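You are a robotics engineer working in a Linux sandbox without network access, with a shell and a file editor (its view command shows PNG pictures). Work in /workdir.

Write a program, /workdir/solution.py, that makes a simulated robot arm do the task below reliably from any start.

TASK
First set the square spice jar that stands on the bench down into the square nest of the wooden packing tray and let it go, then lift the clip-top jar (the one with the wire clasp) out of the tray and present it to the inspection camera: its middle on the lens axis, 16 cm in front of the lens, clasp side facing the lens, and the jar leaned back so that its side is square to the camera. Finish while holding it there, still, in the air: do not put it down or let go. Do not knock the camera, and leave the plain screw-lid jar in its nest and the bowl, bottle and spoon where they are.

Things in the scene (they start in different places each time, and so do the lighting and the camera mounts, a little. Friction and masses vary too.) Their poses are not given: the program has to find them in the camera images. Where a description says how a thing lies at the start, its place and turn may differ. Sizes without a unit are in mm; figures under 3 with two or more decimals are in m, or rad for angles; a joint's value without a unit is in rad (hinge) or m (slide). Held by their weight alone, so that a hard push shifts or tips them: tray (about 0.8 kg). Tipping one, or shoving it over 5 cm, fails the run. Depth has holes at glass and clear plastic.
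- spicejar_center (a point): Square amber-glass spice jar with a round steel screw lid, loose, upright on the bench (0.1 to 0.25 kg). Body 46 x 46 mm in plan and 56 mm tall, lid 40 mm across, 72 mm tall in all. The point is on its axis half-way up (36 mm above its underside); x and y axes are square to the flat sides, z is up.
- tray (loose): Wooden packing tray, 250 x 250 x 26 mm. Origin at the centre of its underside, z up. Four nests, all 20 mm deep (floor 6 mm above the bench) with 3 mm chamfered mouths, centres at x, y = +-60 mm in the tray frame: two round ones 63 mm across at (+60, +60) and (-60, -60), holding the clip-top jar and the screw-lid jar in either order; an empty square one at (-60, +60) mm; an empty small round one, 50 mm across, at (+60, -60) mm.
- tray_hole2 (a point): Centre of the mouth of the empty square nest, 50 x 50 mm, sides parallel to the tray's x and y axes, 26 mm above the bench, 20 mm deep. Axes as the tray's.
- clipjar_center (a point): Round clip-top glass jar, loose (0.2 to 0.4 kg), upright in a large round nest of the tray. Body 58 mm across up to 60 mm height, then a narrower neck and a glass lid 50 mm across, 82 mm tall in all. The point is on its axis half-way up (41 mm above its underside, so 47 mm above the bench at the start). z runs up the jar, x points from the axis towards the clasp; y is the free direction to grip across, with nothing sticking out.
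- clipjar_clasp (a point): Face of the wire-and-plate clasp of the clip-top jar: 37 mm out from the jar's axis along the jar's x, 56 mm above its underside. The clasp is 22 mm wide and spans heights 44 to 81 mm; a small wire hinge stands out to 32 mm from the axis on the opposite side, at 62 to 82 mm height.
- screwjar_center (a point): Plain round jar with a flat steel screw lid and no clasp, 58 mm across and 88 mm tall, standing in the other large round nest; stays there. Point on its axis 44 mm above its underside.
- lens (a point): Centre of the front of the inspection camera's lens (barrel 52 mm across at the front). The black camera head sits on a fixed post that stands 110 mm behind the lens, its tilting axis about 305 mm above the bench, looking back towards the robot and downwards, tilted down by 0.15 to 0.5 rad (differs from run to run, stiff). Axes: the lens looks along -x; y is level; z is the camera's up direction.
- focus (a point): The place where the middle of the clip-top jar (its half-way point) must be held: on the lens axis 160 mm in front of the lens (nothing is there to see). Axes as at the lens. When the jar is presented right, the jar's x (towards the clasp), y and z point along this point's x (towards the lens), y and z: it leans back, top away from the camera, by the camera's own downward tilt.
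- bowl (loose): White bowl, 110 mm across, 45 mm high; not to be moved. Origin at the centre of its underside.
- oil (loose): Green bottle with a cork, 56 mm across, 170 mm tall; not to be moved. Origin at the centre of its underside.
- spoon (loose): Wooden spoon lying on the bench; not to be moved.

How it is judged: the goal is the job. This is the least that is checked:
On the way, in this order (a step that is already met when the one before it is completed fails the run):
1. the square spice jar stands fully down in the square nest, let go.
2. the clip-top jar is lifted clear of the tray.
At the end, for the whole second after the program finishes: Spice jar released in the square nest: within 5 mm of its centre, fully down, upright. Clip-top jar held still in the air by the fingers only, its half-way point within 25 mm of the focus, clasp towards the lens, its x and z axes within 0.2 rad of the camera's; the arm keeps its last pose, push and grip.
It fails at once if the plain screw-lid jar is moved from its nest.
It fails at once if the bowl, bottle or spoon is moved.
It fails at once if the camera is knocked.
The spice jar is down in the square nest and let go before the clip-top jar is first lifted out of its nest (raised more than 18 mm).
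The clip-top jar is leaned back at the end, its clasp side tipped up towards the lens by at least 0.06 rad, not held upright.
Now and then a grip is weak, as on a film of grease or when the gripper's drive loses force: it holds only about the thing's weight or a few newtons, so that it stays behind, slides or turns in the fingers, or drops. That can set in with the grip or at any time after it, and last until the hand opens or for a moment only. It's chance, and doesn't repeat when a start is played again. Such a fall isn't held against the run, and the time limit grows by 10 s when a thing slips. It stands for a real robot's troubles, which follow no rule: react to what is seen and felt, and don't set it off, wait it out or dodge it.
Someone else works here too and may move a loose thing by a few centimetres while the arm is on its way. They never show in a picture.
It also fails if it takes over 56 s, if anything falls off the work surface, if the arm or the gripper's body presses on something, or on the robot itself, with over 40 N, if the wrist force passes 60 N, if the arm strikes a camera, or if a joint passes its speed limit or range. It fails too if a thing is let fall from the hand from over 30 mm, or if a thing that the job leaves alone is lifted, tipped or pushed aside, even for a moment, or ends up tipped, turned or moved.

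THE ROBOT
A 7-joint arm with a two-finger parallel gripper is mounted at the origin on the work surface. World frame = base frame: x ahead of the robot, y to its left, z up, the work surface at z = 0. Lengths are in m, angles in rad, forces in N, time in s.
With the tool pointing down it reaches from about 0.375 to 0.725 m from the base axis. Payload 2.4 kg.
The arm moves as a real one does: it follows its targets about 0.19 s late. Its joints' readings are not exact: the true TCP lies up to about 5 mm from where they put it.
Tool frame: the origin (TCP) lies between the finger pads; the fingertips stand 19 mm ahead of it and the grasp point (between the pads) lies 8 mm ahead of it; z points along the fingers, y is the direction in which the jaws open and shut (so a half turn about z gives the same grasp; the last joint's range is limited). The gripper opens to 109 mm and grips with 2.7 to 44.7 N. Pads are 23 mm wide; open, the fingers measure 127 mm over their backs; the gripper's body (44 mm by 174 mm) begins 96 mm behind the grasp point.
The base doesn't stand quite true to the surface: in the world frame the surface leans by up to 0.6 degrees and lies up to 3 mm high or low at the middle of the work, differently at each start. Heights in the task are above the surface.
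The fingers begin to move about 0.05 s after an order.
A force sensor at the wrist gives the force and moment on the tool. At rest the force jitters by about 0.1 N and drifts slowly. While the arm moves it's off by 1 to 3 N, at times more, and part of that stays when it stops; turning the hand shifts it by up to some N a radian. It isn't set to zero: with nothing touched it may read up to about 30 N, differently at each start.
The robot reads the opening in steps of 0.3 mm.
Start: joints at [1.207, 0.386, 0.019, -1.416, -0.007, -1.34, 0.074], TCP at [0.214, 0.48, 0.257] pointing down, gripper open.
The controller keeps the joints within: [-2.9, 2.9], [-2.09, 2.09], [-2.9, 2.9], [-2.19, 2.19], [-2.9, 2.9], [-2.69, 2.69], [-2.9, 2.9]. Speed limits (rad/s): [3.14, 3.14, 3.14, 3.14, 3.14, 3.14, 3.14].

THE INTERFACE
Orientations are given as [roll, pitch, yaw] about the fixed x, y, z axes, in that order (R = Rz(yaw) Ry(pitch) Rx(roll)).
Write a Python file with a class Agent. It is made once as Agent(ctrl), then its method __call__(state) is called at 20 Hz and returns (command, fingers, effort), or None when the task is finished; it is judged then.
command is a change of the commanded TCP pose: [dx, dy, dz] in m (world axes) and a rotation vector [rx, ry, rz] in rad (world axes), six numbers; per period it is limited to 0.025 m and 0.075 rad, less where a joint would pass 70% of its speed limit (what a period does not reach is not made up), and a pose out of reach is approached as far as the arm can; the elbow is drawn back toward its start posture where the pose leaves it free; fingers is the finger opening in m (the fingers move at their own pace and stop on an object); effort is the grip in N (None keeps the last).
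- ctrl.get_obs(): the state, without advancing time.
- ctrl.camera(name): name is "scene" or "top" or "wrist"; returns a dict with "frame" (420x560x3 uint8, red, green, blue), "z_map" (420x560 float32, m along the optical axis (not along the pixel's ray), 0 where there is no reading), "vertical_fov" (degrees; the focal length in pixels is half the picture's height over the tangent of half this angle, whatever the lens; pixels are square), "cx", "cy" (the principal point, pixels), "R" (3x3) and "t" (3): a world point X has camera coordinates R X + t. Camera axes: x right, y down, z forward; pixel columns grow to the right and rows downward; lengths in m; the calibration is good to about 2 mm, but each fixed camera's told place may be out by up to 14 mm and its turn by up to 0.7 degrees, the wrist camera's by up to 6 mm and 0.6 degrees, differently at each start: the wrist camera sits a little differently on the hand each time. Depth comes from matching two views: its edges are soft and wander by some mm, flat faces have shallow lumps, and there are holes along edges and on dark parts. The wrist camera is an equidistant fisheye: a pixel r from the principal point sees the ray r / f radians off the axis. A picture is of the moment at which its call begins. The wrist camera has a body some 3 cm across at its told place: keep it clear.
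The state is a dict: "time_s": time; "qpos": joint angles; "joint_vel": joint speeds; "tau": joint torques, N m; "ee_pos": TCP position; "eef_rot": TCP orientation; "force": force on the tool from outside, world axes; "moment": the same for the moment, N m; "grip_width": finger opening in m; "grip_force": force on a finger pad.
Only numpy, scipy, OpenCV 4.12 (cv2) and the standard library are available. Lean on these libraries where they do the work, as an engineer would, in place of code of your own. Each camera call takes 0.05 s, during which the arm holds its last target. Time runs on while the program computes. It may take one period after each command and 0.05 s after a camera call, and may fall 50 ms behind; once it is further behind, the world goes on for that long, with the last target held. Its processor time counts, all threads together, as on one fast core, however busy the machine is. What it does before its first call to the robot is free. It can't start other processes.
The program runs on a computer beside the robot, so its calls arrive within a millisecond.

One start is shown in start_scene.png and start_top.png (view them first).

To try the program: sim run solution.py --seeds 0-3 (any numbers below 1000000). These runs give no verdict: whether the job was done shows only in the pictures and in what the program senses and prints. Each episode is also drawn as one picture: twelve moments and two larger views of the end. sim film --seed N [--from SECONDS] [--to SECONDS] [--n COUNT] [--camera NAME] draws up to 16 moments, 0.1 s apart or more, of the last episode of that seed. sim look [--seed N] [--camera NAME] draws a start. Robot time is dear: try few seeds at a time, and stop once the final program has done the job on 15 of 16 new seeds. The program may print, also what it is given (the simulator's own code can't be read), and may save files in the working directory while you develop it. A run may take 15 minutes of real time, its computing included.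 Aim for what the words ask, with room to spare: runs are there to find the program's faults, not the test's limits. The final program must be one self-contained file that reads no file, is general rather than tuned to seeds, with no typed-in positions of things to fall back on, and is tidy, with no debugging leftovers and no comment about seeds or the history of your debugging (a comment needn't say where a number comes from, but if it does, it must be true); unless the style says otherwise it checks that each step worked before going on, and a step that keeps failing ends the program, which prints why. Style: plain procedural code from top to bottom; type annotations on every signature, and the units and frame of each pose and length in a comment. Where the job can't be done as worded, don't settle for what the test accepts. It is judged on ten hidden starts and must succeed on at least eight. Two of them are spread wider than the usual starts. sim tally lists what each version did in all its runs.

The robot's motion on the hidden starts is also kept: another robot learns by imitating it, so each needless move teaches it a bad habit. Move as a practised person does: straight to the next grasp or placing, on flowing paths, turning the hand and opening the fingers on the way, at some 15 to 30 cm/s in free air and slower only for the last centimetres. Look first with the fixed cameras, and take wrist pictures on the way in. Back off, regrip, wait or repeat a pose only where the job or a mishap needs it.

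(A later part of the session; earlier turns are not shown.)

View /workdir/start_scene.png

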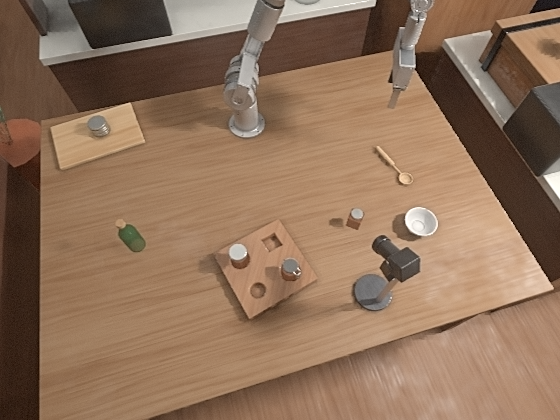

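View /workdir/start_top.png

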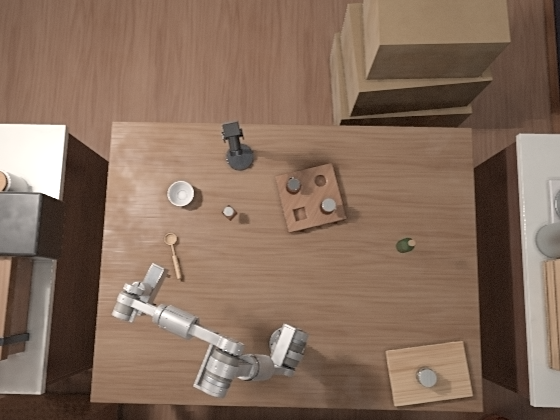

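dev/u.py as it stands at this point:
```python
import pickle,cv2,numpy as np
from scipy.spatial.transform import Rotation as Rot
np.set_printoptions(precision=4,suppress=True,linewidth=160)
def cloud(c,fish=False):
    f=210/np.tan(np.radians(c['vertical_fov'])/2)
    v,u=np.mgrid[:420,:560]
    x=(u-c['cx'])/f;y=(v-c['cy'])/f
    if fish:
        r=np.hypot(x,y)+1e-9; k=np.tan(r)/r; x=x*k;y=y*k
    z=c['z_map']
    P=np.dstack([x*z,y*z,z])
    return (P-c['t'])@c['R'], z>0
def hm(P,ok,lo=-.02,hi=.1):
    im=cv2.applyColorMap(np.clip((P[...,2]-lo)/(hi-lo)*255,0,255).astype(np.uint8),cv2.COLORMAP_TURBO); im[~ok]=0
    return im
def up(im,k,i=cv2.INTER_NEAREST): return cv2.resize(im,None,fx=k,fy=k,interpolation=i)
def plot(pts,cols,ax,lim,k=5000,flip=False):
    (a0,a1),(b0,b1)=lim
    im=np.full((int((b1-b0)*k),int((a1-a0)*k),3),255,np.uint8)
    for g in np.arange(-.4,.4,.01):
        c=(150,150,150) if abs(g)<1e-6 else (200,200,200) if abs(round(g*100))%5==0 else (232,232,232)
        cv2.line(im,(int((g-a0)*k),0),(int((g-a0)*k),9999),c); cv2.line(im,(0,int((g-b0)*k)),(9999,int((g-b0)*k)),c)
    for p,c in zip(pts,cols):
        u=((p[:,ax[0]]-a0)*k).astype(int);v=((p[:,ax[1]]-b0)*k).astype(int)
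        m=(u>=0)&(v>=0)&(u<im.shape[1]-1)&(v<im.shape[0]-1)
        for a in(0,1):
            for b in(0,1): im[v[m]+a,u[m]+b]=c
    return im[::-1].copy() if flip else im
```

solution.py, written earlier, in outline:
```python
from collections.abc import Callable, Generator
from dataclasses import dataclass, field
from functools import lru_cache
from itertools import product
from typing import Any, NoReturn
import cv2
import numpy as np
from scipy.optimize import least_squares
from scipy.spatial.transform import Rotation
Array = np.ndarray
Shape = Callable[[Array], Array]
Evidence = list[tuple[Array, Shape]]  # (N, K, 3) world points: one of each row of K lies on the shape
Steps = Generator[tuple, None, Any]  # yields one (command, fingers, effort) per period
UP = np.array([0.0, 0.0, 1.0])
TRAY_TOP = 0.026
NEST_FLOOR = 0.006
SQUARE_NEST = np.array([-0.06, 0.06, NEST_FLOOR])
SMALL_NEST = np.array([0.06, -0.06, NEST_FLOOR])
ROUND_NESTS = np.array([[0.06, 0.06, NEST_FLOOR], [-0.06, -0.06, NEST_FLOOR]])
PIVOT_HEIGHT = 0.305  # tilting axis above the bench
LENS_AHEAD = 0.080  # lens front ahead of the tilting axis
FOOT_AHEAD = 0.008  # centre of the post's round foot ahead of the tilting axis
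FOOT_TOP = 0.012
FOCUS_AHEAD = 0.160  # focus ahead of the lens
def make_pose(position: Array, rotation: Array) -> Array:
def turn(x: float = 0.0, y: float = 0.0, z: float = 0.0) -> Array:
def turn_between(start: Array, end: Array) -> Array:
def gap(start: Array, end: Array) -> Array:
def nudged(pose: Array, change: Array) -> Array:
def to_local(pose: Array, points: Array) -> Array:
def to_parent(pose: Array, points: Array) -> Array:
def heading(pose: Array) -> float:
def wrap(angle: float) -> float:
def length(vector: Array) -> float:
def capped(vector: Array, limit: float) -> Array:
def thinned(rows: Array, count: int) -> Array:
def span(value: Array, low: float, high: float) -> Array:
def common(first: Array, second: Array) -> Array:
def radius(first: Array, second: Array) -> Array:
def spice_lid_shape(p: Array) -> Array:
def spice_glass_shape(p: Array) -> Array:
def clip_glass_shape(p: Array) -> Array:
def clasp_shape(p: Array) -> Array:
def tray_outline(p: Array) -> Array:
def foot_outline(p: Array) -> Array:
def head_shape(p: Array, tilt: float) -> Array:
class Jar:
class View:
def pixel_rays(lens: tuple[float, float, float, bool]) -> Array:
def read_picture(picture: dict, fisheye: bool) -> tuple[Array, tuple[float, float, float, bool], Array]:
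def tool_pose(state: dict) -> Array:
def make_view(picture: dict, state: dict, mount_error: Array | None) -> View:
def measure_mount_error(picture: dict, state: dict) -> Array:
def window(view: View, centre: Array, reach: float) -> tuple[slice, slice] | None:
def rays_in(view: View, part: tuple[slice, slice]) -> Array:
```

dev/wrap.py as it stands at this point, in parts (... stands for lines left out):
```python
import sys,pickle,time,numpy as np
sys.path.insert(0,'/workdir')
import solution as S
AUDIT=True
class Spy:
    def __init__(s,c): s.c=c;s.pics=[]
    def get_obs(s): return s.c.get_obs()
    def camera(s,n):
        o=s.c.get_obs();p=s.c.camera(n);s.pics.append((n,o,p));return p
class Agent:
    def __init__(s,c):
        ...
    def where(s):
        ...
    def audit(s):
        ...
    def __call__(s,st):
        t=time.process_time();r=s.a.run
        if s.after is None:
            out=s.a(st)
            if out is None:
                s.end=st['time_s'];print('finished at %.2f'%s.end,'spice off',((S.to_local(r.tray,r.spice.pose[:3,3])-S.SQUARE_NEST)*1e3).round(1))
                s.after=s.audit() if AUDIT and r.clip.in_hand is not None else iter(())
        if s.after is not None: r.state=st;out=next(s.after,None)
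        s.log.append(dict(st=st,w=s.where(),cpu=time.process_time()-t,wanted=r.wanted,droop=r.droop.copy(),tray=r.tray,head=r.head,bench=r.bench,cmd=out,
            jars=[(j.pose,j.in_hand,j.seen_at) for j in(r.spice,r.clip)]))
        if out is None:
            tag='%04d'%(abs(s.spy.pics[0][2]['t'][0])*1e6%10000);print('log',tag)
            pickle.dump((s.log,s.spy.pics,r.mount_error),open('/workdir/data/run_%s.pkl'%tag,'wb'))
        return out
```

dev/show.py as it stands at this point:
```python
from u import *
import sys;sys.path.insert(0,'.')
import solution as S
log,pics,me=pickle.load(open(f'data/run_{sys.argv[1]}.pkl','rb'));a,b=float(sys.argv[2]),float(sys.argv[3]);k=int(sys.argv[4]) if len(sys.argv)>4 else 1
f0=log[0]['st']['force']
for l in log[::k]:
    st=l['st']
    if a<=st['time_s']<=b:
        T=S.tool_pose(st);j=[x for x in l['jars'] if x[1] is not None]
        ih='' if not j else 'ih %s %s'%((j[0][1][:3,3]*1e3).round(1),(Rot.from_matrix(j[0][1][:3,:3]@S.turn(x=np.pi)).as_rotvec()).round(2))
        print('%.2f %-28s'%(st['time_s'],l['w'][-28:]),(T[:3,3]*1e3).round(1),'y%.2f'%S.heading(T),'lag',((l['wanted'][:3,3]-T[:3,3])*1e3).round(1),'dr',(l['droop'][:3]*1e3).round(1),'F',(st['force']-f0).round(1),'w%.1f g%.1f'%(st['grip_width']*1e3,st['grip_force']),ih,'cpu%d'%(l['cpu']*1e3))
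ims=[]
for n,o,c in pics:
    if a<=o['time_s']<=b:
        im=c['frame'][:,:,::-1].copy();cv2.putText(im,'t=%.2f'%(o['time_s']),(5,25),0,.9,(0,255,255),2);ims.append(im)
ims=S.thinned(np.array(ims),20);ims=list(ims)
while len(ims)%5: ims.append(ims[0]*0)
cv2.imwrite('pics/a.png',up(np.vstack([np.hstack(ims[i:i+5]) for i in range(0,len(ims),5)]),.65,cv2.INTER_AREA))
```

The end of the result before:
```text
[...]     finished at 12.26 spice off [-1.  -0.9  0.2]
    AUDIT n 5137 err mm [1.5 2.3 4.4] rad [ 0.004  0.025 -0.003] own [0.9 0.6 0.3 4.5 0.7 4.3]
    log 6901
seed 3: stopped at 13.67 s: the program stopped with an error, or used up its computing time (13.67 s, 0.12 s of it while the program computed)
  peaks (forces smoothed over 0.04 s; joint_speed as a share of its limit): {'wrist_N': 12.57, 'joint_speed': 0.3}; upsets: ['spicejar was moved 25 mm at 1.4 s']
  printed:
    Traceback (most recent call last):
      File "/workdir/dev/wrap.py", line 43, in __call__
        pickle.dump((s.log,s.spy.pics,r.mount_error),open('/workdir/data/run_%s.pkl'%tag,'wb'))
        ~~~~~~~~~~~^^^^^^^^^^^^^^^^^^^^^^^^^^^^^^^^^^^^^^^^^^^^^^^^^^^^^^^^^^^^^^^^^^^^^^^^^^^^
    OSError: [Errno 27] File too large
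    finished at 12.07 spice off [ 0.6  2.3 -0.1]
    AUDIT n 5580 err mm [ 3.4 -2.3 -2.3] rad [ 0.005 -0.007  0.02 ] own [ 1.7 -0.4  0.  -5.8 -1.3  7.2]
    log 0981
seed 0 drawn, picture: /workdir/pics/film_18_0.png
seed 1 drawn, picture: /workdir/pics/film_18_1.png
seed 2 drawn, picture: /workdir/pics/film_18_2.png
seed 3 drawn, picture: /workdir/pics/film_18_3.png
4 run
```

```bash
cd /workdir; python3 - <<'E'
s=open('dev/wrap.py').read()
s=s.replace("pickle.dump((s.log,s.spy.pics,r.mount_error),open('/workdir/data/run_%s.pkl'%tag,'wb'))","""P=s.spy.pics;pickle.dump((s.log,len(P),r.mount_error),open('/workdir/data/run_%s.pkl'%tag,'wb'))
            for i in range(0,len(P),15): pickle.dump(P[i:i+15],open('/workdir/data/run_%s_%d.pkl'%(tag,i),'wb'))""").replace("AUDIT=True","AUDIT=False")
open('dev/wrap.py','w').write(s)
open('dev/u.py','a').write('''
def load(tag):
    log,n,me=pickle.load(open(f'data/run_{tag}.pkl','rb'))
    if not isinstance(n,int): return log,n,me
    return log,sum([pickle.load(open(f'data/run_{tag}_{i}.pkl','rb')) for i in range(0,n,15)],[]),me
''')
s=open('dev/show.py').read().replace("pickle.load(open(f'data/run_{sys.argv[1]}.pkl','rb'))","load(sys.argv[1])");open('dev/show.py','w').write(s)
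E
cat > dev/ins.py <<'E'
from u import *
import sys;sys.path.insert(0,'.')
import solution as S
log,pics,me=load(sys.argv[1]);f0=log[0]['st']['force']
for l in log:
    j=l['jars'][0]
    if j[1] is None: continue
    st=l['st'];T=S.tool_pose(st);N=l['tray']@S.make_pose(S.SQUARE_NEST,np.eye(3));e=np.linalg.inv(N)@T@j[1];w=np.linalg.inv(N)@l['wanted']@j[1]
    if np.hypot(*e[:2,3])<.012: print('%.2f'%st['time_s'],l['w'][-12:],'jar',(e[:3,3]*1e3).round(1),Rot.from_matrix(e[:3,:3]).as_euler('xyz').round(3),'want',(w[:3,3]*1e3).round(1),'droop',(l['droop'][:3]*1e3).round(1),'nest',(N[:3,3]*1e3).round(1),'ih',(j[1][:3,3]*1e3).round(1),'F',((st['force']-f0)@N[:3,:3]).round(1))
E
df -h /workdir | tail -1; sim run dev/wrap.py --seeds 2; python3 dev/ins.py 6901;echo; python3 dev/ins.py 4109
```

```text
/dev/vda        252G  2.4G   79G   3% /
seed 2: ran (15.04 s, 0.09 s of it while the program computed)
  peaks (forces smoothed over 0.04 s; joint_speed as a share of its limit): {'wrist_N': 25.47, 'joint_speed': 0.15}; upsets: ['spicejar was moved 19 mm at 1.5 s']
  printed:
    5.6 s, spice jar: blocked
    6.4 s, spice jar: blocked
    7.2 s, spice jar: blocked
    8.3 s, spice jar: blocked
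    9.3 s, spice jar: blocked
    10.1 s, spice jar: blocked
    10.8 s, spice jar: blocked
    11.6 s, spice jar: blocked
    12.7 s, spice jar: blocked
    13.7 s, spice jar: blocked
    Stopped: the spice jar would not go into its nest: blocked
    finished at 13.74 spice off [-1.3 -0.7 39. ]
    log 6901
seed 2 drawn, picture: /workdir/pics/film_19_2.png
1 run
5.24 _down/follow jar [-3.9  6.5 46.9] [ 0.009 -0.     0.032] want [ 0.2  0.1 28.3] droop [-0.7  2.4 -0.7] nest [574.3 -87.3   7.5] ih [ 5.4  0.8 45.6] F [ 0.4 -0.3 -2.4]
5.34 _down/follow jar [-1.5  1.5 39.4] [0.01  0.003 0.014] want [ 0.1  0.1 25.8] droop [-0.6  2.3 -0.8] nest [574.3 -87.3   7.5] ih [ 5.4  0.8 45.6] F [-0.3 -0.8 -2.3]
5.39 _down/follow jar [-0.4  1.3 36.7] [0.011 0.003 0.01 ] want [ 0.1  0.1 23.3] droop [-0.6  2.3 -0.8] nest [574.3 -87.3   7.5] ih [ 5.4  0.8 45.6] F [-1.  -0.1 -2.2]
5.44 _down/follow jar [ 1.1  1.9 34.2] [0.011 0.    0.008] want [ 0.   0.  20.7] droop [-0.6  2.3 -0.8] nest [574.3 -87.3   7.5] ih [ 5.4  0.8 45.6] F [-0.2  0.  -1.4]
5.49 n/stop_short jar [ 1.4  2.  33. ] [0.009 0.    0.007] want [ 1.4  2.  37. ] droop [-0.6  2.3 -0.8] nest [574.3 -87.3   7.5] ih [ 5.4  0.8 45.6] F [-0.3 -0.  12.5]
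5.54 n/stop_short jar [ 1.8  1.8 32.6] [ 0.005 -0.001  0.008] want [ 1.4  2.  37. ] droop [-0.6  2.3 -0.8] nest [574.3 -87.3   7.5] ih [ 5.4  0.8 45.6] F [-4.1 -0.6 23.8]
5.59 n/stop_short jar [ 3.4  1.3 31.2] [ 0.    -0.005  0.019] want [ 1.4  2.  37. ] droop [-0.6  2.3 -0.8] nest [574.3 -87.3   7.5] ih [ 5.4  0.8 45.6] F [-0.9 -2.6 -0.6]
5.64 _down/follow jar [ 1.4  0.2 30.5] [-0.001 -0.003  0.018] want [ 0.1  0.3 40.3] droop [-0.6  2.3 -0.8] nest [575.2 -86.3   7.5] ih [ 4.7  1.2 45.4] F [-0.3 -0.8 -1.8]
5.74 _down/follow jar [ 1.2  0.1 31.4] [0.001 0.    0.015] want [-0.   0.1 41.8] droop [-0.9  2.4 -0.6] nest [575.2 -86.3   7.5] ih [ 4.7  1.2 45.4] F [ 4.1 -1.1 -2.4]
5.79 _down/follow jar [ 1.   0.2 32.8] [0.002 0.001 0.014] want [-0.2 -0.1 40.9] droop [-1.   2.4 -0.2] nest [575.2 -86.3   7.5] ih [ 4.7  1.2 45.4] F [ 3.8 -1.  -3. ]
5.84 _down/follow jar [-2.6  1.9 34.3] [0.006 0.01  0.003] want [-0.2 -0.2 38.1] droop [-0.7  2.1  0.2] nest [575.2 -86.3   7.5] ih [ 4.7  1.2 45.4] F [-0.7  1.1 -1.4]
5.89 _down/follow jar [-3.8  2.6 35.6] [-0.004  0.018  0.013] want [ 0.1 -0.2 32.9] droop [-0.3  1.6  0.6] nest [574.4 -86.3   7.5] ih [ 4.3  1.6 45.5] F [ 0.2 -1.3 -1.8]
5.99 _down/follow jar [-1.9  5.3 37.6] [-0.004  0.011  0.012] want [ 0.  -0.1 30.4] droop [-0.3  0.9  0.7] nest [574.4 -86.3   7.5] ih [ 4.3  1.6 45.5] F [-0.6  1.1 -1.9]
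6.04 _down/follow jar [-1.5  4.4 37.8] [-0.006  0.01   0.012] want [ 0.  -0.1 27.9] droop [-0.3  0.4  0.8] nest [574.4 -86.3   7.5] ih [ 4.3  1.6 45.5] F [-0.6  0.3 -1.3]
6.09 _down/follow jar [ 0.   3.5 37. ] [-0.006  0.005  0.01 ] want [ 0.  -0.1 25.4] droop [-0.5  0.1  0.8] nest [574.4 -86.3   7.5] ih [ 4.3  1.6 45.5] F [-0.9 -0.5 -1.7]
6.14 _down/follow jar [ 2.   2.8 35.6] [-0.004 -0.001  0.008] want [ 0.  -0.  22.9] droop [-0.5  0.1  0.8] nest [574.4 -86.3   7.5] ih [ 4.3  1.6 45.5] F [ 0.8 -0.3 -1.9]
6.19 _down/follow jar [ 1.9  1.9 34. ] [-0.003 -0.002  0.005] want [ 0.  -0.  20.4] droop [-0.5  0.1  0.8] nest [574.4 -86.3   7.5] ih [ 4.3  1.6 45.5] F [-0.5 -0.4 -1.6]
6.24 n/stop_short jar [ 1.9  1.2 33. ] [-0.001 -0.003  0.005] want [ 1.9  1.2 37. ] droop [-0.5  0.1  0.8] nest [574.4 -86.3   7.5] ih [ 4.3  1.6 45.5] F [-0.1  0.7  6.5]
6.29 n/stop_short jar [ 2.1  1.1 32.6] [ 0.    -0.004  0.004] want [ 1.9  1.2 37. ] droop [-0.5  0.1  0.8] nest [574.4 -86.3   7.5] ih [ 4.3  1.6 45.5] F [-3.1  0.7 21.8]
6.34 n/stop_short jar [ 2.2  1.1 32.6] [ 0.001 -0.005  0.004] want [ 1.9  1.2 37. ] droop [-0.5  0.1  0.8] nest [574.4 -86.3   7.5] ih [ 4.3  1.6 45.5] F [-4.   0.9 17.2]
6.39 _down/follow jar [ 3.2  0.3 32.9] [ 0.002 -0.008  0.01 ] want [ 1.2  0.7 40.2] droop [-0.5  0.1  0.8] nest [574.8 -86.1   7.5] ih [ 4.6  1.4 45.6] F [-0.2 -0.2  1.5]
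6.49 _down/follow jar [ 2.2  0.1 34. ] [ 0.001 -0.005  0.008] want [ 0.6  0.4 41.8] droop [-0.6  0.2  0.6] nest [574.8 -86.1   7.5] ih [ 4.6  1.4 45.6] F [-0.2 -0.5 -1.7]
6.54 _down/follow jar [ 0.9  0.1 34.7] [ 0.001 -0.002  0.008] want [ 0.2  0.1 40.9] droop [-0.5  0.3  0.7] nest [574.8 -86.1   7.5] ih [ 4.6  1.4 45.6] F [ 0.6 -0.2 -2. ]
6.59 _down/follow jar [ 0.  -0.2 36.1] [0.    0.    0.008] want [ 0.   0.  38.2] droop [-0.2  0.4  0.9] nest [574.8 -86.1   7.5] ih [ 4.6  1.4 45.6] F [-0.3 -0.4 -2.4]
6.64 _down/follow jar [-0.5 -0.4 37.9] [0.   0.01 0.  ] want [-0.1  0.1 33. ] droop [0.  0.5 1. ] nest [574.8 -86.1   7.5] ih [ 4.5  1.1 45.6] F [-0.7 -0.5 -2. ]
6.74 _down/follow jar [ 0.2 -0.5 39.3] [ 0.     0.009 -0.003] want [-0.   0.1 30.5] droop [0.  0.6 1. ] nest [574.8 -86.1   7.5] ih [ 4.5  1.1 45.6] F [ 0.4 -0.1 -2.1]
6.79 _down/follow jar [ 0.9 -0.4 39.2] [ 0.001  0.007 -0.003] want [-0.   0.1 28. ] droop [-0.1  0.7  1. ] nest [574.8 -86.1   7.5] ih [ 4.5  1.1 45.6] F [ 0.3  0.1 -2.2]
6.84 _down/follow jar [ 2.1 -0.2 38.7] [ 0.001  0.003 -0.003] want [-0.   0.  25.5] droop [-0.4  0.8  0.8] nest [574.8 -86.1   7.5] ih [ 4.5  1.1 45.6] F [ 0.4 -0.  -1.1]
6.89 _down/follow jar [ 3.6  0.2 37.2] [ 0.002 -0.003 -0.003] want [-0.  0. 23.] droop [-0.4  0.8  0.8] nest [574.8 -86.1   7.5] ih [ 4.5  1.1 45.6] F [ 0.8 -0.1 -1.2]
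6.94 _down/follow jar [ 3.5  0.3 35.6] [ 0.002 -0.005 -0.002] want [-0.   0.  20.5] droop [-0.4  0.8  0.8] nest [574.8 -86.1   7.5] ih [ 4.5  1.1 45.6] F [-0.1  0.2 -1.1]
6.99 _down/follow jar [ 2.8  0.1 33.3] [ 0.002 -0.005 -0.001] want [-0.  0. 18.] droop [-0.4  0.8  0.8] nest [574.8 -86.1   7.5] ih [ 4.5  1.1 45.6] F [ 0.1 -0.9 -1.3]
7.04 n/stop_short jar [ 2.8  0.  32.3] [ 0.002 -0.005 -0.002] want [ 2.8  0.  36.3] droop [-0.4  0.8  0.8] nest [574.8 -86.1   7.5] ih [ 4.5  1.1 45.6] F [-1.  -0.2 13.8]
7.09 n/stop_short jar [ 4.  -0.2 29.2] [ 0.001 -0.01   0.004] want [ 2.8  0.  36.3] droop [-0.4  0.8  0.8] nest [574.8 -86.1   7.5] ih [ 4.5  1.1 45.6] F [ 1.6 -1.  -2.7]
7.14 n/stop_short jar [ 1.8 -0.5 26.7] [ 0.001 -0.004  0.001] want [ 2.8  0.  36.3] droop [-0.4  0.8  0.8] nest [574.8 -86.1   7.5] ih [ 4.5  1.1 45.6] F [ 0.5  0.4 -3.2]
7.19 _down/follow jar [ 2.6  0.1 27.5] [-0.003 -0.01  -0.031] want [ 2.2  0.8 39.6] droop [-0.4  0.8  0.8] nest [574.3 -86.8   7.5] ih [ 4.8  0.6 45.6] F [ 1.  -0.5 -1.8]
7.29 _down/follow jar [ 2.5 -0.1 31.2] [-0.003 -0.009 -0.028] want [ 1.2  0.5 41.6] droop [-0.3  0.9  0.8] nest [574.3 -86.8   7.5] ih [ 4.8  0.6 45.6] F [ 0.1 -0.9 -1.3]
7.34 _down/follow jar [ 2.4  0.2 33.1] [-0.002 -0.009 -0.026] want [ 0.4  0.3 41.2] droop [-0.2  1.   1. ] nest [574.3 -86.8   7.5] ih [ 4.8  0.6 45.6] F [-0.9 -0.4 -2.6]
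7.39 _down/follow jar [ 1.9  0.8 35.2] [-0.002 -0.007 -0.024] want [ 0.1  0.2 38.7] droop [-0.1  1.   1.3] nest [574.3 -86.8   7.5] ih [ 4.8  0.6 45.6] F [-0.6 -0.3 -2.4]
7.44 _down/follow jar [ 0.8  0.8 37.4] [ 0.006 -0.    -0.012] want [-0.3 -0.2 33.4] droop [-0.   0.9  1.3] nest [574.9 -86.5   7.4] ih [ 4.7  0.7 45.7] F [-0.1 -0.3 -1.6]
7.54 _down/follow jar [ 0.4  0.3 39.6] [ 0.007  0.001 -0.003] want [-0.2 -0.1 30.9] droop [-0.   0.8  1.3] nest [574.9 -86.5   7.4] ih [ 4.7  0.7 45.7] F [-0.2 -0.6 -1.9]
7.59 _down/follow jar [ 0.4 -0.  39.6] [ 0.007  0.002 -0.001] want [-0.1 -0.1 28.4] droop [-0.1  0.8  1.2] nest [574.9 -86.5   7.4] ih [ 4.7  0.7 45.7] F [-0.2 -0.6 -1.5]
7.64 _down/follow jar [ 0.9 -0.1 39.5] [0.006 0.    0.   ] want [-0.1 -0.  25.9] droop [-0.3  0.9  1. ] nest [574.9 -86.5   7.4] ih [ 4.7  0.7 45.7] F [-0.5 -0.5 -1.4]
7.69 _down/follow jar [ 2.6 -0.  38.6] [ 0.006 -0.005  0.001] want [-0.  -0.  23.4] droop [-0.3  0.9  1. ] nest [574.9 -86.5   7.4] ih [ 4.7  0.7 45.7] F [-0.3 -0.7 -1.7]
7.74 _down/follow jar [ 3.8  0.4 36.7] [ 0.005 -0.009  0.002] want [-0.  -0.  20.9] droop [-0.3  0.9  1. ] nest [574.9 -86.5   7.4] ih [ 4.7  0.7 45.7] F [ 0.8 -0.4 -1.7]
7.79 _down/follow jar [ 3.   0.4 34. ] [ 0.004 -0.008  0.001] want [-0.  -0.  18.4] droop [-0.3  0.9  1. ] nest [574.9 -86.5   7.4] ih [ 4.7  0.7 45.7] F [-0.7  0.1 -1.9]
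7.84 _down/follow jar [ 2.   0.1 31. ] [ 0.003 -0.005  0.001] want [-0.  -0.  15.9] droop [-0.3  0.9  1. ] nest [574.9 -86.5   7.4] ih [ 4.7  0.7 45.7] F [-0.7 -1.9 -2.5]
7.89 _down/follow jar [ 1.6  0.2 28. ] [ 0.002 -0.004  0.002] want [-0.  -0.  13.4] droop [-0.3  0.9  1. ] nest [574.9 -86.5   7.4] ih [ 4.7  0.7 45.7] F [-0.2 -1.5 -1.5]
7.94 _down/follow jar [ 1.9  0.4 25.1] [ 0.002 -0.005 -0.001] want [-0.  -0.  10.9] droop [-0.3  0.9  1. ] nest [574.9 -86.5   7.4] ih [ 4.7  0.7 45.7] F [-0.5 -0.7 -1.8]
7.99 _down/follow jar [ 1.9  0.3 22.2] [ 0.002 -0.005  0.001] want [-0.  -0.   8.4] droop [-0.3  0.9  1. ] nest [574.9 -86.5   7.4] ih [ 4.7  0.7 45.7] F [-0.8 -0.1 -1.5]
8.04 _down/follow jar [ 1.7  0.3 19.5] [ 0.001 -0.005  0.002] want [-0.  -0.   5.9] droop [-0.3  0.9  1. ] nest [574.9 -86.5   7.4] ih [ 4.7  0.7 45.7] F [-0.5  0.4 -1.6]
8.09 _down/follow jar [ 1.7  0.2 16.7] [ 0.001 -0.005  0.002] want [-0.  -0.   3.4] droop [-0.3  0.9  1. ] nest [574.9 -86.5   7.4] ih [ 4.7  0.7 45.7] F [-0.4 -0.2 -0.5]
8.14 _down/follow jar [ 1.6  0.1 14.1] [ 0.001 -0.004  0.002] want [-0. -0.  2.] droop [-0.3  0.9  1. ] nest [574.9 -86.5   7.4] ih [ 4.7  0.7 45.7] F [-0.  -0.4 -1.3]
8.19 n/stop_short jar [ 1.8 -0.  13.3] [ 0.    -0.005 -0.001] want [ 1.8 -0.  17.3] droop [-0.3  0.9  1. ] nest [574.9 -86.5   7.4] ih [ 4.7  0.7 45.7] F [ 0.2  1.  13.6]
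8.24 n/stop_short jar [ 2.1 -0.1 13.2] [-0.    -0.005 -0.002] want [ 1.8 -0.  17.3] droop [-0.3  0.9  1. ] nest [574.9 -86.5   7.4] ih [ 4.7  0.7 45.7] F [-3.9  1.4 25.6]
8.29 n/stop_short jar [ 2.4 -0.3 13.2] [-0.001 -0.006 -0.002] want [ 1.8 -0.  17.3] droop [-0.3  0.9  1. ] nest [574.9 -86.5   7.4] ih [ 4.7  0.7 45.7] F [-3.8  1.4 24.6]
8.34 _down/follow jar [ 2.3 -1.  13.5] [-0.002  0.     0.016] want [ 1.8 -0.7 21. ] droop [-0.3  0.9  1. ] nest [574.1 -85.9   7.5] ih [ 3.7  1.1 45.4] F [-1.   0.2  9.3]
8.44 _down/follow jar [ 2.1 -1.  13.7] [-0.002  0.001  0.018] want [ 1.8 -0.7 25.4] droop [-0.4  0.9  0.9] nest [574.1 -85.9   7.5] ih [ 3.7  1.1 45.4] F [ 1.3 -0.6 -1.7]
8.49 _down/follow jar [ 1.6 -1.  14.2] [-0.002  0.002  0.019] want [ 1.8 -0.7 31.4] droop [-0.3  1.   1.2] nest [574.1 -85.9   7.5] ih [ 3.7  1.1 45.4] F [ 2.4 -0.8 -3.1]
8.54 _down/follow jar [ 1.5 -1.1 16. ] [-0.002  0.003  0.02 ] want [ 1.5 -0.5 37. ] droop [-0.3  1.   1.3] nest [574.1 -85.9   7.5] ih [ 3.7  1.1 45.4] F [ 2.3 -0.1 -3.1]
8.59 _down/follow jar [ 1.6 -1.6 19.1] [-0.002 -0.013  0.022] want [ 0.7 -0.5 42.9] droop [-0.3  1.   1.5] nest [574.9 -85.9   7.5] ih [ 4.6  1.2 45.6] F [ 2.4 -0.4 -4.1]
8.69 _down/follow jar [ 1.7 -1.5 28.3] [-0.002 -0.014  0.018] want [ 0.3 -0.3 43. ] droop [-0.2  1.   1.5] nest [574.9 -85.9   7.5] ih [ 4.6  1.2 45.6] F [ 1.1 -0.8 -2.2]
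8.74 _down/follow jar [ 1.6 -1.3 32.5] [-0.002 -0.014  0.015] want [ 0.1 -0.2 40.9] droop [-0.2  1.   1.4] nest [574.9 -85.9   7.5] ih [ 4.6  1.2 45.6] F [ 1.7 -0.  -3.1]
8.79 _down/follow jar [ 0.8 -1.  36.5] [-0.001 -0.011  0.012] want [ 0.  -0.1 37.6] droop [-0.2  1.   1.3] nest [574.9 -85.9   7.5] ih [ 4.6  1.2 45.6] F [ 0.3 -0.7 -0.7]
8.84 _down/follow jar [-0.1 -0.9 39.5] [-0.008  0.003  0.017] want [ 0.1 -0.1 32.6] droop [-0.   1.   1.2] nest [574.4 -86.3   7.5] ih [ 4.3  1.9 45.6] F [-0.6 -0.7 -0.6]
8.94 _down/follow jar [ 0.8 -0.3 41. ] [-0.007  0.003  0.013] want [ 0.  -0.  30.1] droop [-0.1  1.   1.2] nest [574.4 -86.3   7.5] ih [ 4.3  1.9 45.6] F [-0.2 -0.2 -2.3]
8.99 _down/follow jar [ 1.8  0.  41. ] [-0.006  0.001  0.011] want [ 0.  -0.  27.6] droop [-0.3  1.   1. ] nest [574.4 -86.3   7.5] ih [ 4.3  1.9 45.6] F [-0.7 -0.3 -1.5]
9.04 _down/follow jar [ 2.8  0.2 40.5] [-0.005 -0.002  0.01 ] want [ 0.  -0.  25.1] droop [-0.6  1.1  0.6] nest [574.4 -86.3   7.5] ih [ 4.3  1.9 45.6] F [-0.2 -0.6 -1.1]
9.09 _down/follow jar [ 3.9  0.1 38.6] [-0.004 -0.006  0.008] want [ 0.  -0.  22.6] droop [-0.6  1.1  0.6] nest [574.4 -86.3   7.5] ih [ 4.3  1.9 45.6] F [ 0.6 -0.8 -1.5]
9.14 _down/follow jar [ 3.2  0.2 35.7] [-0.003 -0.005  0.006] want [ 0.  -0.  20.1] droop [-0.6  1.1  0.6] nest [574.4 -86.3   7.5] ih [ 4.3  1.9 45.6] F [ 0.6 -1.3 -2. ]
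9.19 n/stop_short jar [ 2.5  0.  32.8] [-0.002 -0.004  0.002] want [ 2.5  0.  36.8] droop [-0.6  1.1  0.6] nest [574.4 -86.3   7.5] ih [ 4.3  1.9 45.6] F [ 0.5 -0.5 12.5]
9.24 n/stop_short jar [ 2.7  0.  32.4] [-0.001 -0.004  0.005] want [ 2.5  0.  36.8] droop [-0.6  1.1  0.6] nest [574.4 -86.3   7.5] ih [ 4.3  1.9 45.6] F [-1.7  0.3 19.9]
9.29 n/stop_short jar [ 2.8 -0.  32.2] [-0.001 -0.005  0.003] want [ 2.5  0.  36.8] droop [-0.6  1.1  0.6] nest [574.4 -86.3   7.5] ih [ 4.3  1.9 45.6] F [-2.3 -0.5 20. ]
9.34 _down/follow jar [ 2.7  0.2 32.5] [ 0.01   0.006 -0.003] want [ 1.7  0.1 40.1] droop [-0.6  1.1  0.6] nest [574.5 -86.1   7.4] ih [ 4.5  1.4 45.5] F [-0.4 -0.1  8.7]
9.44 _down/follow jar [ 2.4  0.2 33.3] [ 0.009  0.007 -0.004] want [ 0.9  0.1 41.8] droop [-0.7  1.1  0.4] nest [574.5 -86.1   7.4] ih [ 4.5  1.4 45.5] F [ 0.9 -0.3 -1.3]
9.49 _down/follow jar [ 1.9  0.1 33.7] [ 0.008  0.008 -0.003] want [ 0.3  0.  41. ] droop [-0.6  1.1  0.7] nest [574.5 -86.1   7.4] ih [ 4.5  1.4 45.5] F [ 0.9 -0.6 -2.3]
9.54 _down/follow jar [ 0.4 -0.4 35.2] [ 0.007  0.011 -0.003] want [ 0.   0.  38.3] droop [-0.3  1.1  1. ] nest [574.5 -86.1   7.4] ih [ 4.5  1.4 45.5] F [ 0.1 -0.6 -3. ]
9.59 _down/follow jar [-0.6 -0.3 37.3] [0.008 0.008 0.004] want [-0.3  0.4 33.2] droop [-0.1  1.2  1.1] nest [574.9 -86.4   7.4] ih [ 4.4  0.9 45.5] F [-1.1 -1.1 -2. ]
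9.69 _down/follow jar [ 2.3  0.2 39.9] [ 0.007 -0.004  0.005] want [-0.2  0.3 30.7] droop [-0.4  1.3  1.1] nest [574.9 -86.4   7.4] ih [ 4.4  0.9 45.5] F [ 1.2 -0.4 -2.1]
9.74 _down/follow jar [ 1.8  0.7 39.6] [ 0.006 -0.004  0.005] want [-0.1  0.2 28.1] droop [-0.6  1.4  1. ] nest [574.9 -86.4   7.4] ih [ 4.4  0.9 45.5] F [ 0.4 -0.1 -1.8]
9.79 _down/follow jar [ 1.1  0.6 38.7] [ 0.005 -0.004  0.005] want [-0.1  0.1 25.6] droop [-0.8  1.5  0.8] nest [574.9 -86.4   7.4] ih [ 4.4  0.9 45.5] F [-0.2 -0.6 -2. ]
9.84 _down/follow jar [ 0.5  0.5 37.6] [ 0.004 -0.003  0.004] want [-0.   0.1 23.1] droop [-0.8  1.5  0.8] nest [574.9 -86.4   7.4] ih [ 4.4  0.9 45.5] F [-0.6 -0.6 -1.5]
9.89 _down/follow jar [ 1.1  0.6 35.6] [ 0.004 -0.005  0.003] want [-0.   0.  20.6] droop [-0.8  1.5  0.8] nest [574.9 -86.4   7.4] ih [ 4.4  0.9 45.5] F [ 0.  -0.5 -2.3]
9.94 n/stop_short jar [ 1.2  0.5 33.3] [ 0.002 -0.005  0.002] want [ 1.2  0.5 37.3] droop [-0.8  1.5  0.8] nest [574.9 -86.4   7.4] ih [ 4.4  0.9 45.5] F [ 0.8 -0.3  9.4]
9.99 n/stop_short jar [ 1.7  0.4 32.8] [ 0.002 -0.006  0.001] want [ 1.2  0.5 37.3] droop [-0.8  1.5  0.8] nest [574.9 -86.4   7.4] ih [ 4.4  0.9 45.5] F [-2.7  0.4 17.6]
10.04 n/stop_short jar [ 2.3  0.3 32.5] [ 0.002 -0.008 -0.   ] want [ 1.2  0.5 37.3] droop [-0.8  1.5  0.8] nest [574.9 -86.4   7.4] ih [ 4.4  0.9 45.5] F [-2.2  0.5 13.4]
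10.09 _down/follow jar [ 1.3  0.8 32.6] [-0.002  0.009 -0.019] want [ 0.3  0.6 40.4] droop [-0.8  1.5  0.8] nest [574.9 -86.7   7.5] ih [ 3.8  0.7 45.6] F [ 0.5 -0.5  4.6]
10.19 _down/follow jar [ 0.2  1.4 33.6] [-0.001  0.011 -0.015] want [ 0.1  0.3 41.7] droop [-0.8  1.4  0.7] nest [574.9 -86.7   7.5] ih [ 3.8  0.7 45.6] F [-0.2 -1.  -2.2]
10.24 _down/follow jar [-1.6  1.8 34.4] [-0.001  0.015 -0.017] want [-0.1  0.1 40.6] droop [-0.6  1.2  0.9] nest [574.9 -86.7   7.5] ih [ 3.8  0.7 45.6] F [-0.2 -1.1 -2.2]
10.29 _down/follow jar [-2.   1.7 36.1] [-0.002  0.015 -0.014] want [-0.1  0.1 37.8] droop [-0.4  1.   1.1] nest [574.9 -86.7   7.5] ih [ 3.8  0.7 45.6] F [ 0.2 -0.7 -2.7]
10.34 _down/follow jar [-0.1  0.9 38.1] [ 0.003 -0.006 -0.011] want [ 0.3 -0.4 32.8] droop [-0.3  0.9  1.2] nest [574.5 -86.3   7.5] ih [ 3.8  1.2 45.6] F [-0.1 -0.2 -1.5]
10.44 _down/follow jar [ 1.2  0.3 40.1] [ 0.003 -0.012 -0.006] want [ 0.2 -0.2 30.3] droop [-0.5  0.9  1.1] nest [574.5 -86.3   7.5] ih [ 3.8  1.2 45.6] F [ 0.2 -0.4 -1.7]
10.49 _down/follow jar [ 1.2  0.  39.6] [ 0.003 -0.013 -0.004] want [ 0.1 -0.1 27.8] droop [-0.6  0.9  1. ] nest [574.5 -86.3   7.5] ih [ 3.8  1.2 45.6] F [-0.7 -0.9 -2.3]
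10.54 _down/follow jar [ 1.4 -0.1 39.1] [ 0.004 -0.014 -0.003] want [ 0.1 -0.1 25.3] droop [-0.7  0.9  0.7] nest [574.5 -86.3   7.5] ih [ 3.8  1.2 45.6] F [-0.7 -0.4 -1.6]
10.59 _down/follow jar [ 1.9 -0.1 37.7] [ 0.003 -0.014 -0.002] want [ 0.  -0.  22.8] droop [-0.7  0.9  0.7] nest [574.5 -86.3   7.5] ih [ 3.8  1.2 45.6] F [ 0.1 -0.5 -1.5]
10.64 _down/follow jar [ 1.8 -0.1 35.3] [ 0.003 -0.012 -0.001] want [ 0.  -0.  20.3] droop [-0.7  0.9  0.7] nest [574.5 -86.3   7.5] ih [ 3.8  1.2 45.6] F [ 0.4  0.  -2.3]
10.69 n/stop_short jar [ 1.6 -0.1 32.8] [ 0.002 -0.01  -0.001] want [ 1.6 -0.1 36.8] droop [-0.7  0.9  0.7] nest [574.5 -86.3   7.5] ih [ 3.8  1.2 45.6] F [ 0.6  1.6 10.6]
10.74 n/stop_short jar [ 2.2 -0.2 32. ] [ 0.001 -0.011  0.   ] want [ 1.6 -0.1 36.8] droop [-0.7  0.9  0.7] nest [574.5 -86.3   7.5] ih [ 3.8  1.2 45.6] F [-0.6  1.2 16.7]
10.79 n/stop_short jar [ 3.  -0.1 31.5] [ 0.001 -0.013  0.001] want [ 1.6 -0.1 36.8] droop [-0.7  0.9  0.7] nest [574.5 -86.3   7.5] ih [ 3.8  1.2 45.6] F [-0.4  0.3 12.9]
10.84 _down/follow jar [ 0.8 -0.3 32. ] [-0.007  0.018  0.002] want [-0.2 -0.2 40.2] droop [-0.7  0.9  0.7] nest [574.8 -86.6   7.4] ih [ 2.1  1.6 45.4] F [ 0.2 -0.5  5.2]
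10.94 _down/follow jar [-0.4 -0.4 33.1] [-0.007  0.02   0.001] want [-0.2 -0.1 41.6] droop [-0.8  0.9  0.7] nest [574.8 -86.6   7.4] ih [ 2.1  1.6 45.4] F [-0.  -0.7 -2. ]
10.99 _down/follow jar [-2.2 -0.8 34. ] [-0.007  0.024  0.001] want [-0.3 -0.  40.8] droop [-0.5  0.9  0.9] nest [574.8 -86.6   7.4] ih [ 2.1  1.6 45.4] F [-1.  -0.8 -2.2]
11.04 _down/follow jar [-1.  -0.6 36.1] [-0.006  0.019  0.001] want [-0.2 -0.  38.1] droop [-0.5  0.9  1.1] nest [574.8 -86.6   7.4] ih [ 2.1  1.6 45.4] F [ 0.  -0.2 -2. ]
11.09 _down/follow jar [ 0.8  0.9 38.4] [-0.002  0.014 -0.01 ] want [ 0.   0.8 33. ] droop [-0.6  1.   1. ] nest [574.6 -87.1   7.4] ih [ 2.4  0.7 45.5] F [-0.4 -0.3 -1.2]
11.19 _down/follow jar [ 1.2  0.7 39.9] [-0.001  0.007 -0.01 ] want [ 0.   0.5 30.5] droop [-0.7  1.1  1. ] nest [574.6 -87.1   7.4] ih [ 2.4  0.7 45.5] F [-0.  -0.5 -1.4]
11.24 _down/follow jar [ 0.1  0.6 39.3] [-0.001  0.008 -0.009] want [ 0.   0.3 28. ] droop [-0.7  1.1  0.9] nest [574.6 -87.1   7.4] ih [ 2.4  0.7 45.5] F [-1.2 -0.8 -1.1]
11.29 _down/follow jar [ 0.4  0.7 37.9] [ 0.     0.005 -0.008] want [ 0.   0.2 25.5] droop [-0.7  1.2  0.9] nest [574.6 -87.1   7.4] ih [ 2.4  0.7 45.5] F [-0.3  0.  -1.6]
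11.34 _down/follow jar [ 0.6  0.7 36.5] [ 0.001  0.002 -0.007] want [ 0.   0.1 23. ] droop [-0.7  1.2  0.9] nest [574.6 -87.1   7.4] ih [ 2.4  0.7 45.5] F [-0.3 -0.5 -2.3]
11.39 _down/follow jar [ 0.8  0.8 35. ] [ 0.002 -0.001 -0.005] want [ 0.   0.1 20.5] droop [-0.7  1.2  0.9] nest [574.6 -87.1   7.4] ih [ 2.4  0.7 45.5] F [-0.6 -1.1 -1.5]
11.44 n/stop_short jar [ 1.1  0.7 32.9] [ 0.002 -0.002 -0.004] want [ 1.1  0.7 36.9] droop [-0.7  1.2  0.9] nest [574.6 -87.1   7.4] ih [ 2.4  0.7 45.5] F [-0.1  0.1  7.7]
11.49 n/stop_short jar [ 1.6  0.7 32.2] [ 0.002 -0.004 -0.004] want [ 1.1  0.7 36.9] droop [-0.7  1.2  0.9] nest [574.6 -87.1   7.4] ih [ 2.4  0.7 45.5] F [-2.5  0.2 13.8]
11.54 n/stop_short jar [ 2.6  0.8 31.6] [ 0.002 -0.008 -0.002] want [ 1.1  0.7 36.9] droop [-0.7  1.2  0.9] nest [574.6 -87.1   7.4] ih [ 2.4  0.7 45.5] F [ 0.5 -0.9 -1.9]
11.59 _down/follow jar [ 1.3 -0.3 31. ] [0.009 0.011 0.015] want [-0.1 -0.4 40. ] droop [-0.7  1.2  0.9] nest [574.9 -86.3   7.4] ih [ 1.1  1.2 45.6] F [ 0.2  0.6 -2.2]
11.69 _down/follow jar [-0.2 -0.7 32.9] [0.008 0.016 0.011] want [-0.1 -0.3 41.5] droop [-0.8  1.2  0.8] nest [574.9 -86.3   7.4] ih [ 1.1  1.2 45.6] F [ 0.2 -0.4 -1.6]
11.74 _down/follow jar [-3.6 -1.2 33.7] [0.007 0.024 0.009] want [-0.2 -0.2 40.8] droop [-0.3  1.1  1. ] nest [574.9 -86.3   7.4] ih [ 1.1  1.2 45.6] F [-3.   0.1 -2.6]
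11.79 _down/follow jar [-2.1 -1.3 35.6] [0.006 0.019 0.009] want [-0.2 -0.2 38.2] droop [-0.1  1.2  1.3] nest [574.9 -86.3   7.4] ih [ 1.1  1.2 45.6] F [ 0.3 -0.4 -1.5]
11.84 _down/follow jar [-1.4 -1.2 37.8] [-0.003  0.023  0.002] want [-0.1  0.1 33.1] droop [0.  1.3 1.3] nest [574.6 -86.8   7.4] ih [ 1.   1.5 45.6] F [ 0.6 -0.7 -2. ]
11.94 _down/follow jar [ 1.1 -0.6 40.3] [-0.004  0.013 -0.001] want [-0.1  0.1 30.6] droop [-0.2  1.4  1.2] nest [574.6 -86.8   7.4] ih [ 1.   1.5 45.6] F [ 0.6 -0.6 -1.1]
11.99 _down/follow jar [ 1.1  0.2 39.9] [-0.005  0.01  -0.001] want [-0.   0.  28.1] droop [-0.4  1.4  1.1] nest [574.6 -86.8   7.4] ih [ 1.   1.5 45.6] F [-0.4 -0.6 -0.7]
12.04 _down/follow jar [ 1.2  1.  38.4] [-0.004  0.007 -0.   ] want [-0.   0.  25.6] droop [-0.6  1.3  1. ] nest [574.6 -86.8   7.4] ih [ 1.   1.5 45.6] F [-0.   0.3 -2.1]
12.09 _down/follow jar [ 1.3  0.8 36.9] [-0.004  0.004  0.   ] want [-0.   0.  23.1] droop [-0.6  1.3  1. ] nest [574.6 -86.8   7.4] ih [ 1.   1.5 45.6] F [-0.5 -0.4 -2. ]
12.14 _down/follow jar [ 1.4  0.7 35.3] [-0.003  0.    -0.   ] want [-0.   0.  20.6] droop [-0.6  1.3  1. ] nest [574.6 -86.8   7.4] ih [ 1.   1.5 45.6] F [-0.4 -0.1 -2.1]
12.19 _down/follow jar [ 1.5  0.8 33.1] [-0.002 -0.002  0.   ] want [-0.   0.  18.1] droop [-0.6  1.3  1. ] nest [574.6 -86.8   7.4] ih [ 1.   1.5 45.6] F [ 0.3 -0.6 -0.7]
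12.24 _down/follow jar [ 2.3  0.6 31.9] [-0.002 -0.005  0.002] want [ 0.   0.  15.6] droop [-0.6  1.3  1. ] nest [574.6 -86.8   7.4] ih [ 1.   1.5 45.6] F [ 1.2 -1.6 -1.3]
12.29 _down/follow jar [ 2.3  0.2 28.2] [-0.002 -0.006  0.001] want [ 0.   0.  13.1] droop [-0.6  1.3  1. ] nest [574.6 -86.8   7.4] ih [ 1.   1.5 45.6] F [ 1.2 -1.7 -1.9]
12.34 _down/follow jar [ 1.5 -0.5 24.9] [-0.001 -0.004 -0.003] want [ 0.   0.  10.6] droop [-0.6  1.3  1. ] nest [574.6 -86.8   7.4] ih [ 1.   1.5 45.6] F [ 1.  -0.8 -1.4]
12.39 _down/follow jar [ 1.5 -0.9 21.9] [-0.001 -0.004 -0.002] want [0.  0.  8.1] droop [-0.6  1.3  1. ] nest [574.6 -86.8   7.4] ih [ 1.   1.5 45.6] F [ 0.3 -0.4 -1.5]
12.44 _down/follow jar [ 1.5 -1.1 19.1] [-0.001 -0.004 -0.002] want [0.  0.  5.6] droop [-0.6  1.3  1. ] nest [574.6 -86.8   7.4] ih [ 1.   1.5 45.6] F [ 0.9 -0.3 -1.6]
12.49 _down/follow jar [ 1.5 -1.1 16.3] [-0.001 -0.004 -0.002] want [0.  0.  3.1] droop [-0.6  1.3  1. ] nest [574.6 -86.8   7.4] ih [ 1.   1.5 45.6] F [ 0.9 -1.3 -2.1]
12.54 _down/follow jar [ 1.5 -0.7 13.7] [-0.    -0.005 -0.001] want [0.  0.  1.8] droop [-0.6  1.3  1. ] nest [574.6 -86.8   7.4] ih [ 1.   1.5 45.6] F [ 0.3 -0.7 -2. ]
12.59 n/stop_short jar [ 1.6 -0.6 13.1] [-0.002 -0.005 -0.001] want [ 1.6 -0.6 17.1] droop [-0.6  1.3  1. ] nest [574.6 -86.8   7.4] ih [ 1.   1.5 45.6] F [-3.6  0.4 22.4]
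12.64 n/stop_short jar [ 2.1 -0.5 13. ] [-0.005 -0.006  0.001] want [ 1.6 -0.6 17.1] droop [-0.6  1.3  1. ] nest [574.6 -86.8   7.4] ih [ 1.   1.5 45.6] F [-6.3 -2.6 29.1]
12.69 n/stop_short jar [ 3.2 -0.7 13.1] [-0.005 -0.009  0.003] want [ 1.6 -0.6 17.1] droop [-0.6  1.3  1. ] nest [574.6 -86.8   7.4] ih [ 1.   1.5 45.6] F [-3.8 -1.  25. ]
12.74 _down/follow jar [ 2.7 -0.5 13.3] [-0.002 -0.005  0.01 ] want [ 1.1 -0.5 20.8] droop [-0.6  1.3  1. ] nest [573.8 -86.4   7.4] ih [-0.4  1.3 45.3] F [ 0.2 -1.2 10. ]
12.84 _down/follow jar [ 1.1 -0.7 13.5] [ 0.002 -0.001  0.005] want [ 1.1 -0.5 25.2] droop [-0.6  1.4  0.9] nest [573.8 -86.4   7.4] ih [-0.4  1.3 45.3] F [ 0.1  1.  -0.3]
12.89 _down/follow jar [ 0.9 -1.  13.9] [0.001 0.    0.005] want [ 1.1 -0.5 31.2] droop [-0.6  1.5  1.2] nest [573.8 -86.4   7.4] ih [-0.4  1.3 45.3] F [ 1.7  0.4 -3.1]
12.94 _down/follow jar [ 0.9 -1.2 15.8] [0.    0.    0.005] want [ 1.  -0.4 36.9] droop [-0.6  1.5  1.3] nest [573.8 -86.4   7.4] ih [-0.4  1.3 45.3] F [ 2.4 -0.4 -2.6]
12.99 _down/follow jar [ 1.5 -2.2 18.8] [-0.002 -0.     0.001] want [ 0.8 -0.7 42.8] droop [-0.5  1.6  1.5] nest [574.9 -85.9   7.4] ih [ 1.2  1.4 45.6] F [ 2.6 -0.5 -2.6]
13.09 _down/follow jar [ 1.5 -2.2 28.1] [-0.002 -0.001 -0.   ] want [ 0.4 -0.4 43. ] droop [-0.5  1.6  1.5] nest [574.9 -85.9   7.4] ih [ 1.2  1.4 45.6] F [ 1.3 -0.2 -1.7]
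13.14 _down/follow jar [ 1.4 -1.9 32.2] [-0.002 -0.001 -0.001] want [ 0.2 -0.2 41.1] droop [-0.5  1.6  1.4] nest [574.9 -85.9   7.4] ih [ 1.2  1.4 45.6] F [ 1.4 -0.1 -1.7]
13.19 _down/follow jar [ 0.  -1.9 36.1] [-0.002  0.002 -0.003] want [ 0.1 -0.1 37.8] droop [-0.3  1.6  1.4] nest [574.9 -85.9   7.4] ih [ 1.2  1.4 45.6] F [ 1.1 -1.  -2.2]
13.24 _down/follow jar [-1.3 -0.7 39. ] [-0.012  0.009 -0.016] want [-0.   0.4 32.8] droop [-0.   1.6  1.3] nest [574.5 -87.    7.3] ih [ 1.   1.7 45.5] F [-0.6 -0.4 -1.9]
13.34 _down/follow jar [-0.9  1.5 40.5] [-0.01   0.007 -0.013] want [-0.   0.2 30.2] droop [0.  1.4 1.3] nest [574.5 -87.    7.3] ih [ 1.   1.7 45.5] F [-0.3 -0.6 -2.5]
13.39 _down/follow jar [ 0.2  3.  40.6] [-0.009  0.004 -0.01 ] want [-0.   0.1 27.7] droop [-0.1  1.   1.2] nest [574.5 -87.    7.3] ih [ 1.   1.7 45.5] F [-0.2  1.  -2. ]
13.44 _down/follow jar [ 1.9  3.4 40.1] [-0.007 -0.002 -0.007] want [ 0.   0.1 25.2] droop [-0.5  0.8  0.8] nest [574.5 -87.    7.3] ih [ 1.   1.7 45.5] F [ 0.2  0.1 -1.8]
13.49 _down/follow jar [ 2.1  3.3 38.5] [-0.006 -0.004 -0.004] want [ 0.   0.1 22.7] droop [-0.5  0.8  0.8] nest [574.5 -87.    7.3] ih [ 1.   1.7 45.5] F [-0.2  0.1 -1.4]
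13.54 _down/follow jar [ 1.9  2.9 35.9] [-0.004 -0.004 -0.002] want [ 0.   0.  20.2] droop [-0.5  0.8  0.8] nest [574.5 -87.    7.3] ih [ 1.   1.7 45.5] F [-0.8 -0.  -1.8]
13.59 n/stop_short jar [ 1.7  2.2 33. ] [-0.003 -0.004 -0.002] want [ 1.7  2.2 37. ] droop [-0.5  0.8  0.8] nest [574.5 -87.    7.3] ih [ 1.   1.7 45.5] F [-2.7 -1.7 11.8]
13.64 n/stop_short jar [ 3.   1.9 32.8] [-0.002 -0.008  0.003] want [ 1.7  2.2 37. ] droop [-0.5  0.8  0.8] nest [574.5 -87.    7.3] ih [ 1.   1.7 45.5] F [-3.4  0.1 21.9]
13.69 n/stop_short jar [ 3.8  1.8 32.7] [-0.001 -0.01   0.002] want [ 1.7  2.2 37. ] droop [-0.5  0.8  0.8] nest [574.5 -87.    7.3] ih [ 1.   1.7 45.5] F [-2.4  0.2 19.6]
13.74  jar [ 3.7  1.8 32.9] [-0.001 -0.01  -0.001] want [ 1.7  2.2 37. ] droop [-0.5  0.8  0.8] nest [574.5 -87.    7.3] ih [ 1.   1.7 45.5] F [ 0.1 -0.4  5.5]

4.71 _down/follow jar [ 0.1  7.7 49.6] [ 0.001 -0.008 -0.025] want [ 0.1  0.1 32.1] droop [-2.5  2.  -0.2] nest [550.6 -63.1   9.2] ih [-0.4 -0.5 45.4] F [ 0.  -2.3 -2.5]
4.76 _down/follow jar [-0.5  3.9 46.2] [ 0.001 -0.006 -0.02 ] want [ 0.1  0.1 29.6] droop [-2.5  2.  -0.3] nest [550.6 -63.1   9.2] ih [-0.4 -0.5 45.4] F [-0.5 -1.1 -1.2]
4.81 _down/follow jar [-0.6  2.1 42.6] [ 0.002 -0.004 -0.016] want [ 0.1  0.1 27.1] droop [-2.4  2.  -0.4] nest [550.6 -63.1   9.2] ih [-0.4 -0.5 45.4] F [-0.4 -0.  -1.5]
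4.86 _down/follow jar [ 0.5  0.8 39.4] [-0.001 -0.003 -0.002] want [ 0.1 -0.1 22.1] droop [-2.4  2.  -0.6] nest [550.5 -63.2   9.1] ih [-0.4 -0.3 45.5] F [ 0.   0.3 -1.7]
4.96 _down/follow jar [ 2.7 -0.5 33.2] [-0.004 -0.006  0.005] want [ 0.1 -0.  19.6] droop [-2.4  2.  -0.6] nest [550.5 -63.2   9.1] ih [-0.4 -0.3 45.5] F [-1.  -0.5 -2.1]
5.01 _down/follow jar [ 1.9 -0.1 30.6] [-0.003 -0.003  0.006] want [ 0.  -0.  17.1] droop [-2.4  2.  -0.6] nest [550.5 -63.2   9.1] ih [-0.4 -0.3 45.5] F [-0.7  0.3 -1.1]
5.06 _down/follow jar [ 0.9  0.5 27.6] [-0.001 -0.     0.007] want [ 0.  -0.  14.6] droop [-2.4  2.  -0.6] nest [550.5 -63.2   9.1] ih [-0.4 -0.3 45.5] F [-1.8  1.  -1.6]
5.11 _down/follow jar [ 0.9  0.6 24.4] [-0.001 -0.     0.007] want [ 0.  -0.  12.1] droop [-2.4  2.  -0.6] nest [550.5 -63.2   9.1] ih [-0.4 -0.3 45.5] F [-0.1  0.3 -1.5]
5.16 _down/follow jar [ 0.9  0.6 21.6] [-0.001 -0.     0.006] want [ 0.  -0.   9.6] droop [-2.4  2.  -0.6] nest [550.5 -63.2   9.1] ih [-0.4 -0.3 45.5] F [-0.7 -0.2 -1.4]
5.21 _down/follow jar [ 0.8  0.5 18.8] [-0.    -0.     0.005] want [ 0.  -0.   7.1] droop [-2.4  2.  -0.6] nest [550.5 -63.2   9.1] ih [-0.4 -0.3 45.5] F [-0.   0.4 -1.8]
5.26 _down/follow jar [ 0.7  0.4 16.1] [-0.    -0.     0.004] want [ 0.  -0.   4.6] droop [-2.4  2.  -0.6] nest [550.5 -63.2   9.1] ih [-0.4 -0.3 45.5] F [-0.3  1.  -2.6]
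5.31 _down/follow jar [ 0.6  0.3 13.4] [-0.     0.     0.003] want [ 0.  -0.   2.6] droop [-2.4  2.  -0.6] nest [550.5 -63.2   9.1] ih [-0.4 -0.3 45.5] F [-0.8  0.5 -1.6]
5.36 _down/follow jar [ 0.7  0.3 10.9] [ 0.    -0.     0.002] want [ 0.  -0.   1.3] droop [-2.4  2.  -0.6] nest [550.5 -63.2   9.1] ih [-0.4 -0.3 45.5] F [-0.7 -0.4 -1.7]
5.41 _down/follow jar [0.6 0.2 8.3] [ 0.    -0.     0.002] want [ 0.  -0.   0.1] droop [-2.4  2.  -0.6] nest [550.5 -63.2   9.1] ih [-0.4 -0.3 45.5] F [-1.  -0.1 -2.2]
5.46 _down/follow jar [0.5 0.1 6. ] [ 0.    -0.     0.002] want [ 0. -0. -0.] droop [-2.4  2.  -0.6] nest [550.5 -63.2   9.1] ih [-0.4 -0.3 45.5] F [-0.5  0.1 -1.8]
5.51 jar/set_down jar [0.4 0.1 4. ] [0.    0.    0.001] want [ 0. -0. -0.] droop [-2.4  2.  -0.6] nest [550.5 -63.2   9.1] ih [-0.4 -0.3 45.5] F [-0.4  0.3 -1.7]
5.56 jar/set_down jar [0.4 0.  2.4] [0.    0.    0.001] want [ 0. -0. -0.] droop [-2.4  2.  -0.6] nest [550.5 -63.2   9.1] ih [-0.4 -0.3 45.5] F [ 0.3 -0.  -1.7]
5.61 jar/set_down jar [0.4 0.1 1.3] [0.    0.    0.001] want [ 0. -0. -0.] droop [-2.4  2.  -0.6] nest [550.5 -63.2   9.1] ih [-0.4 -0.3 45.5] F [-0.7  0.7 -2. ]
```

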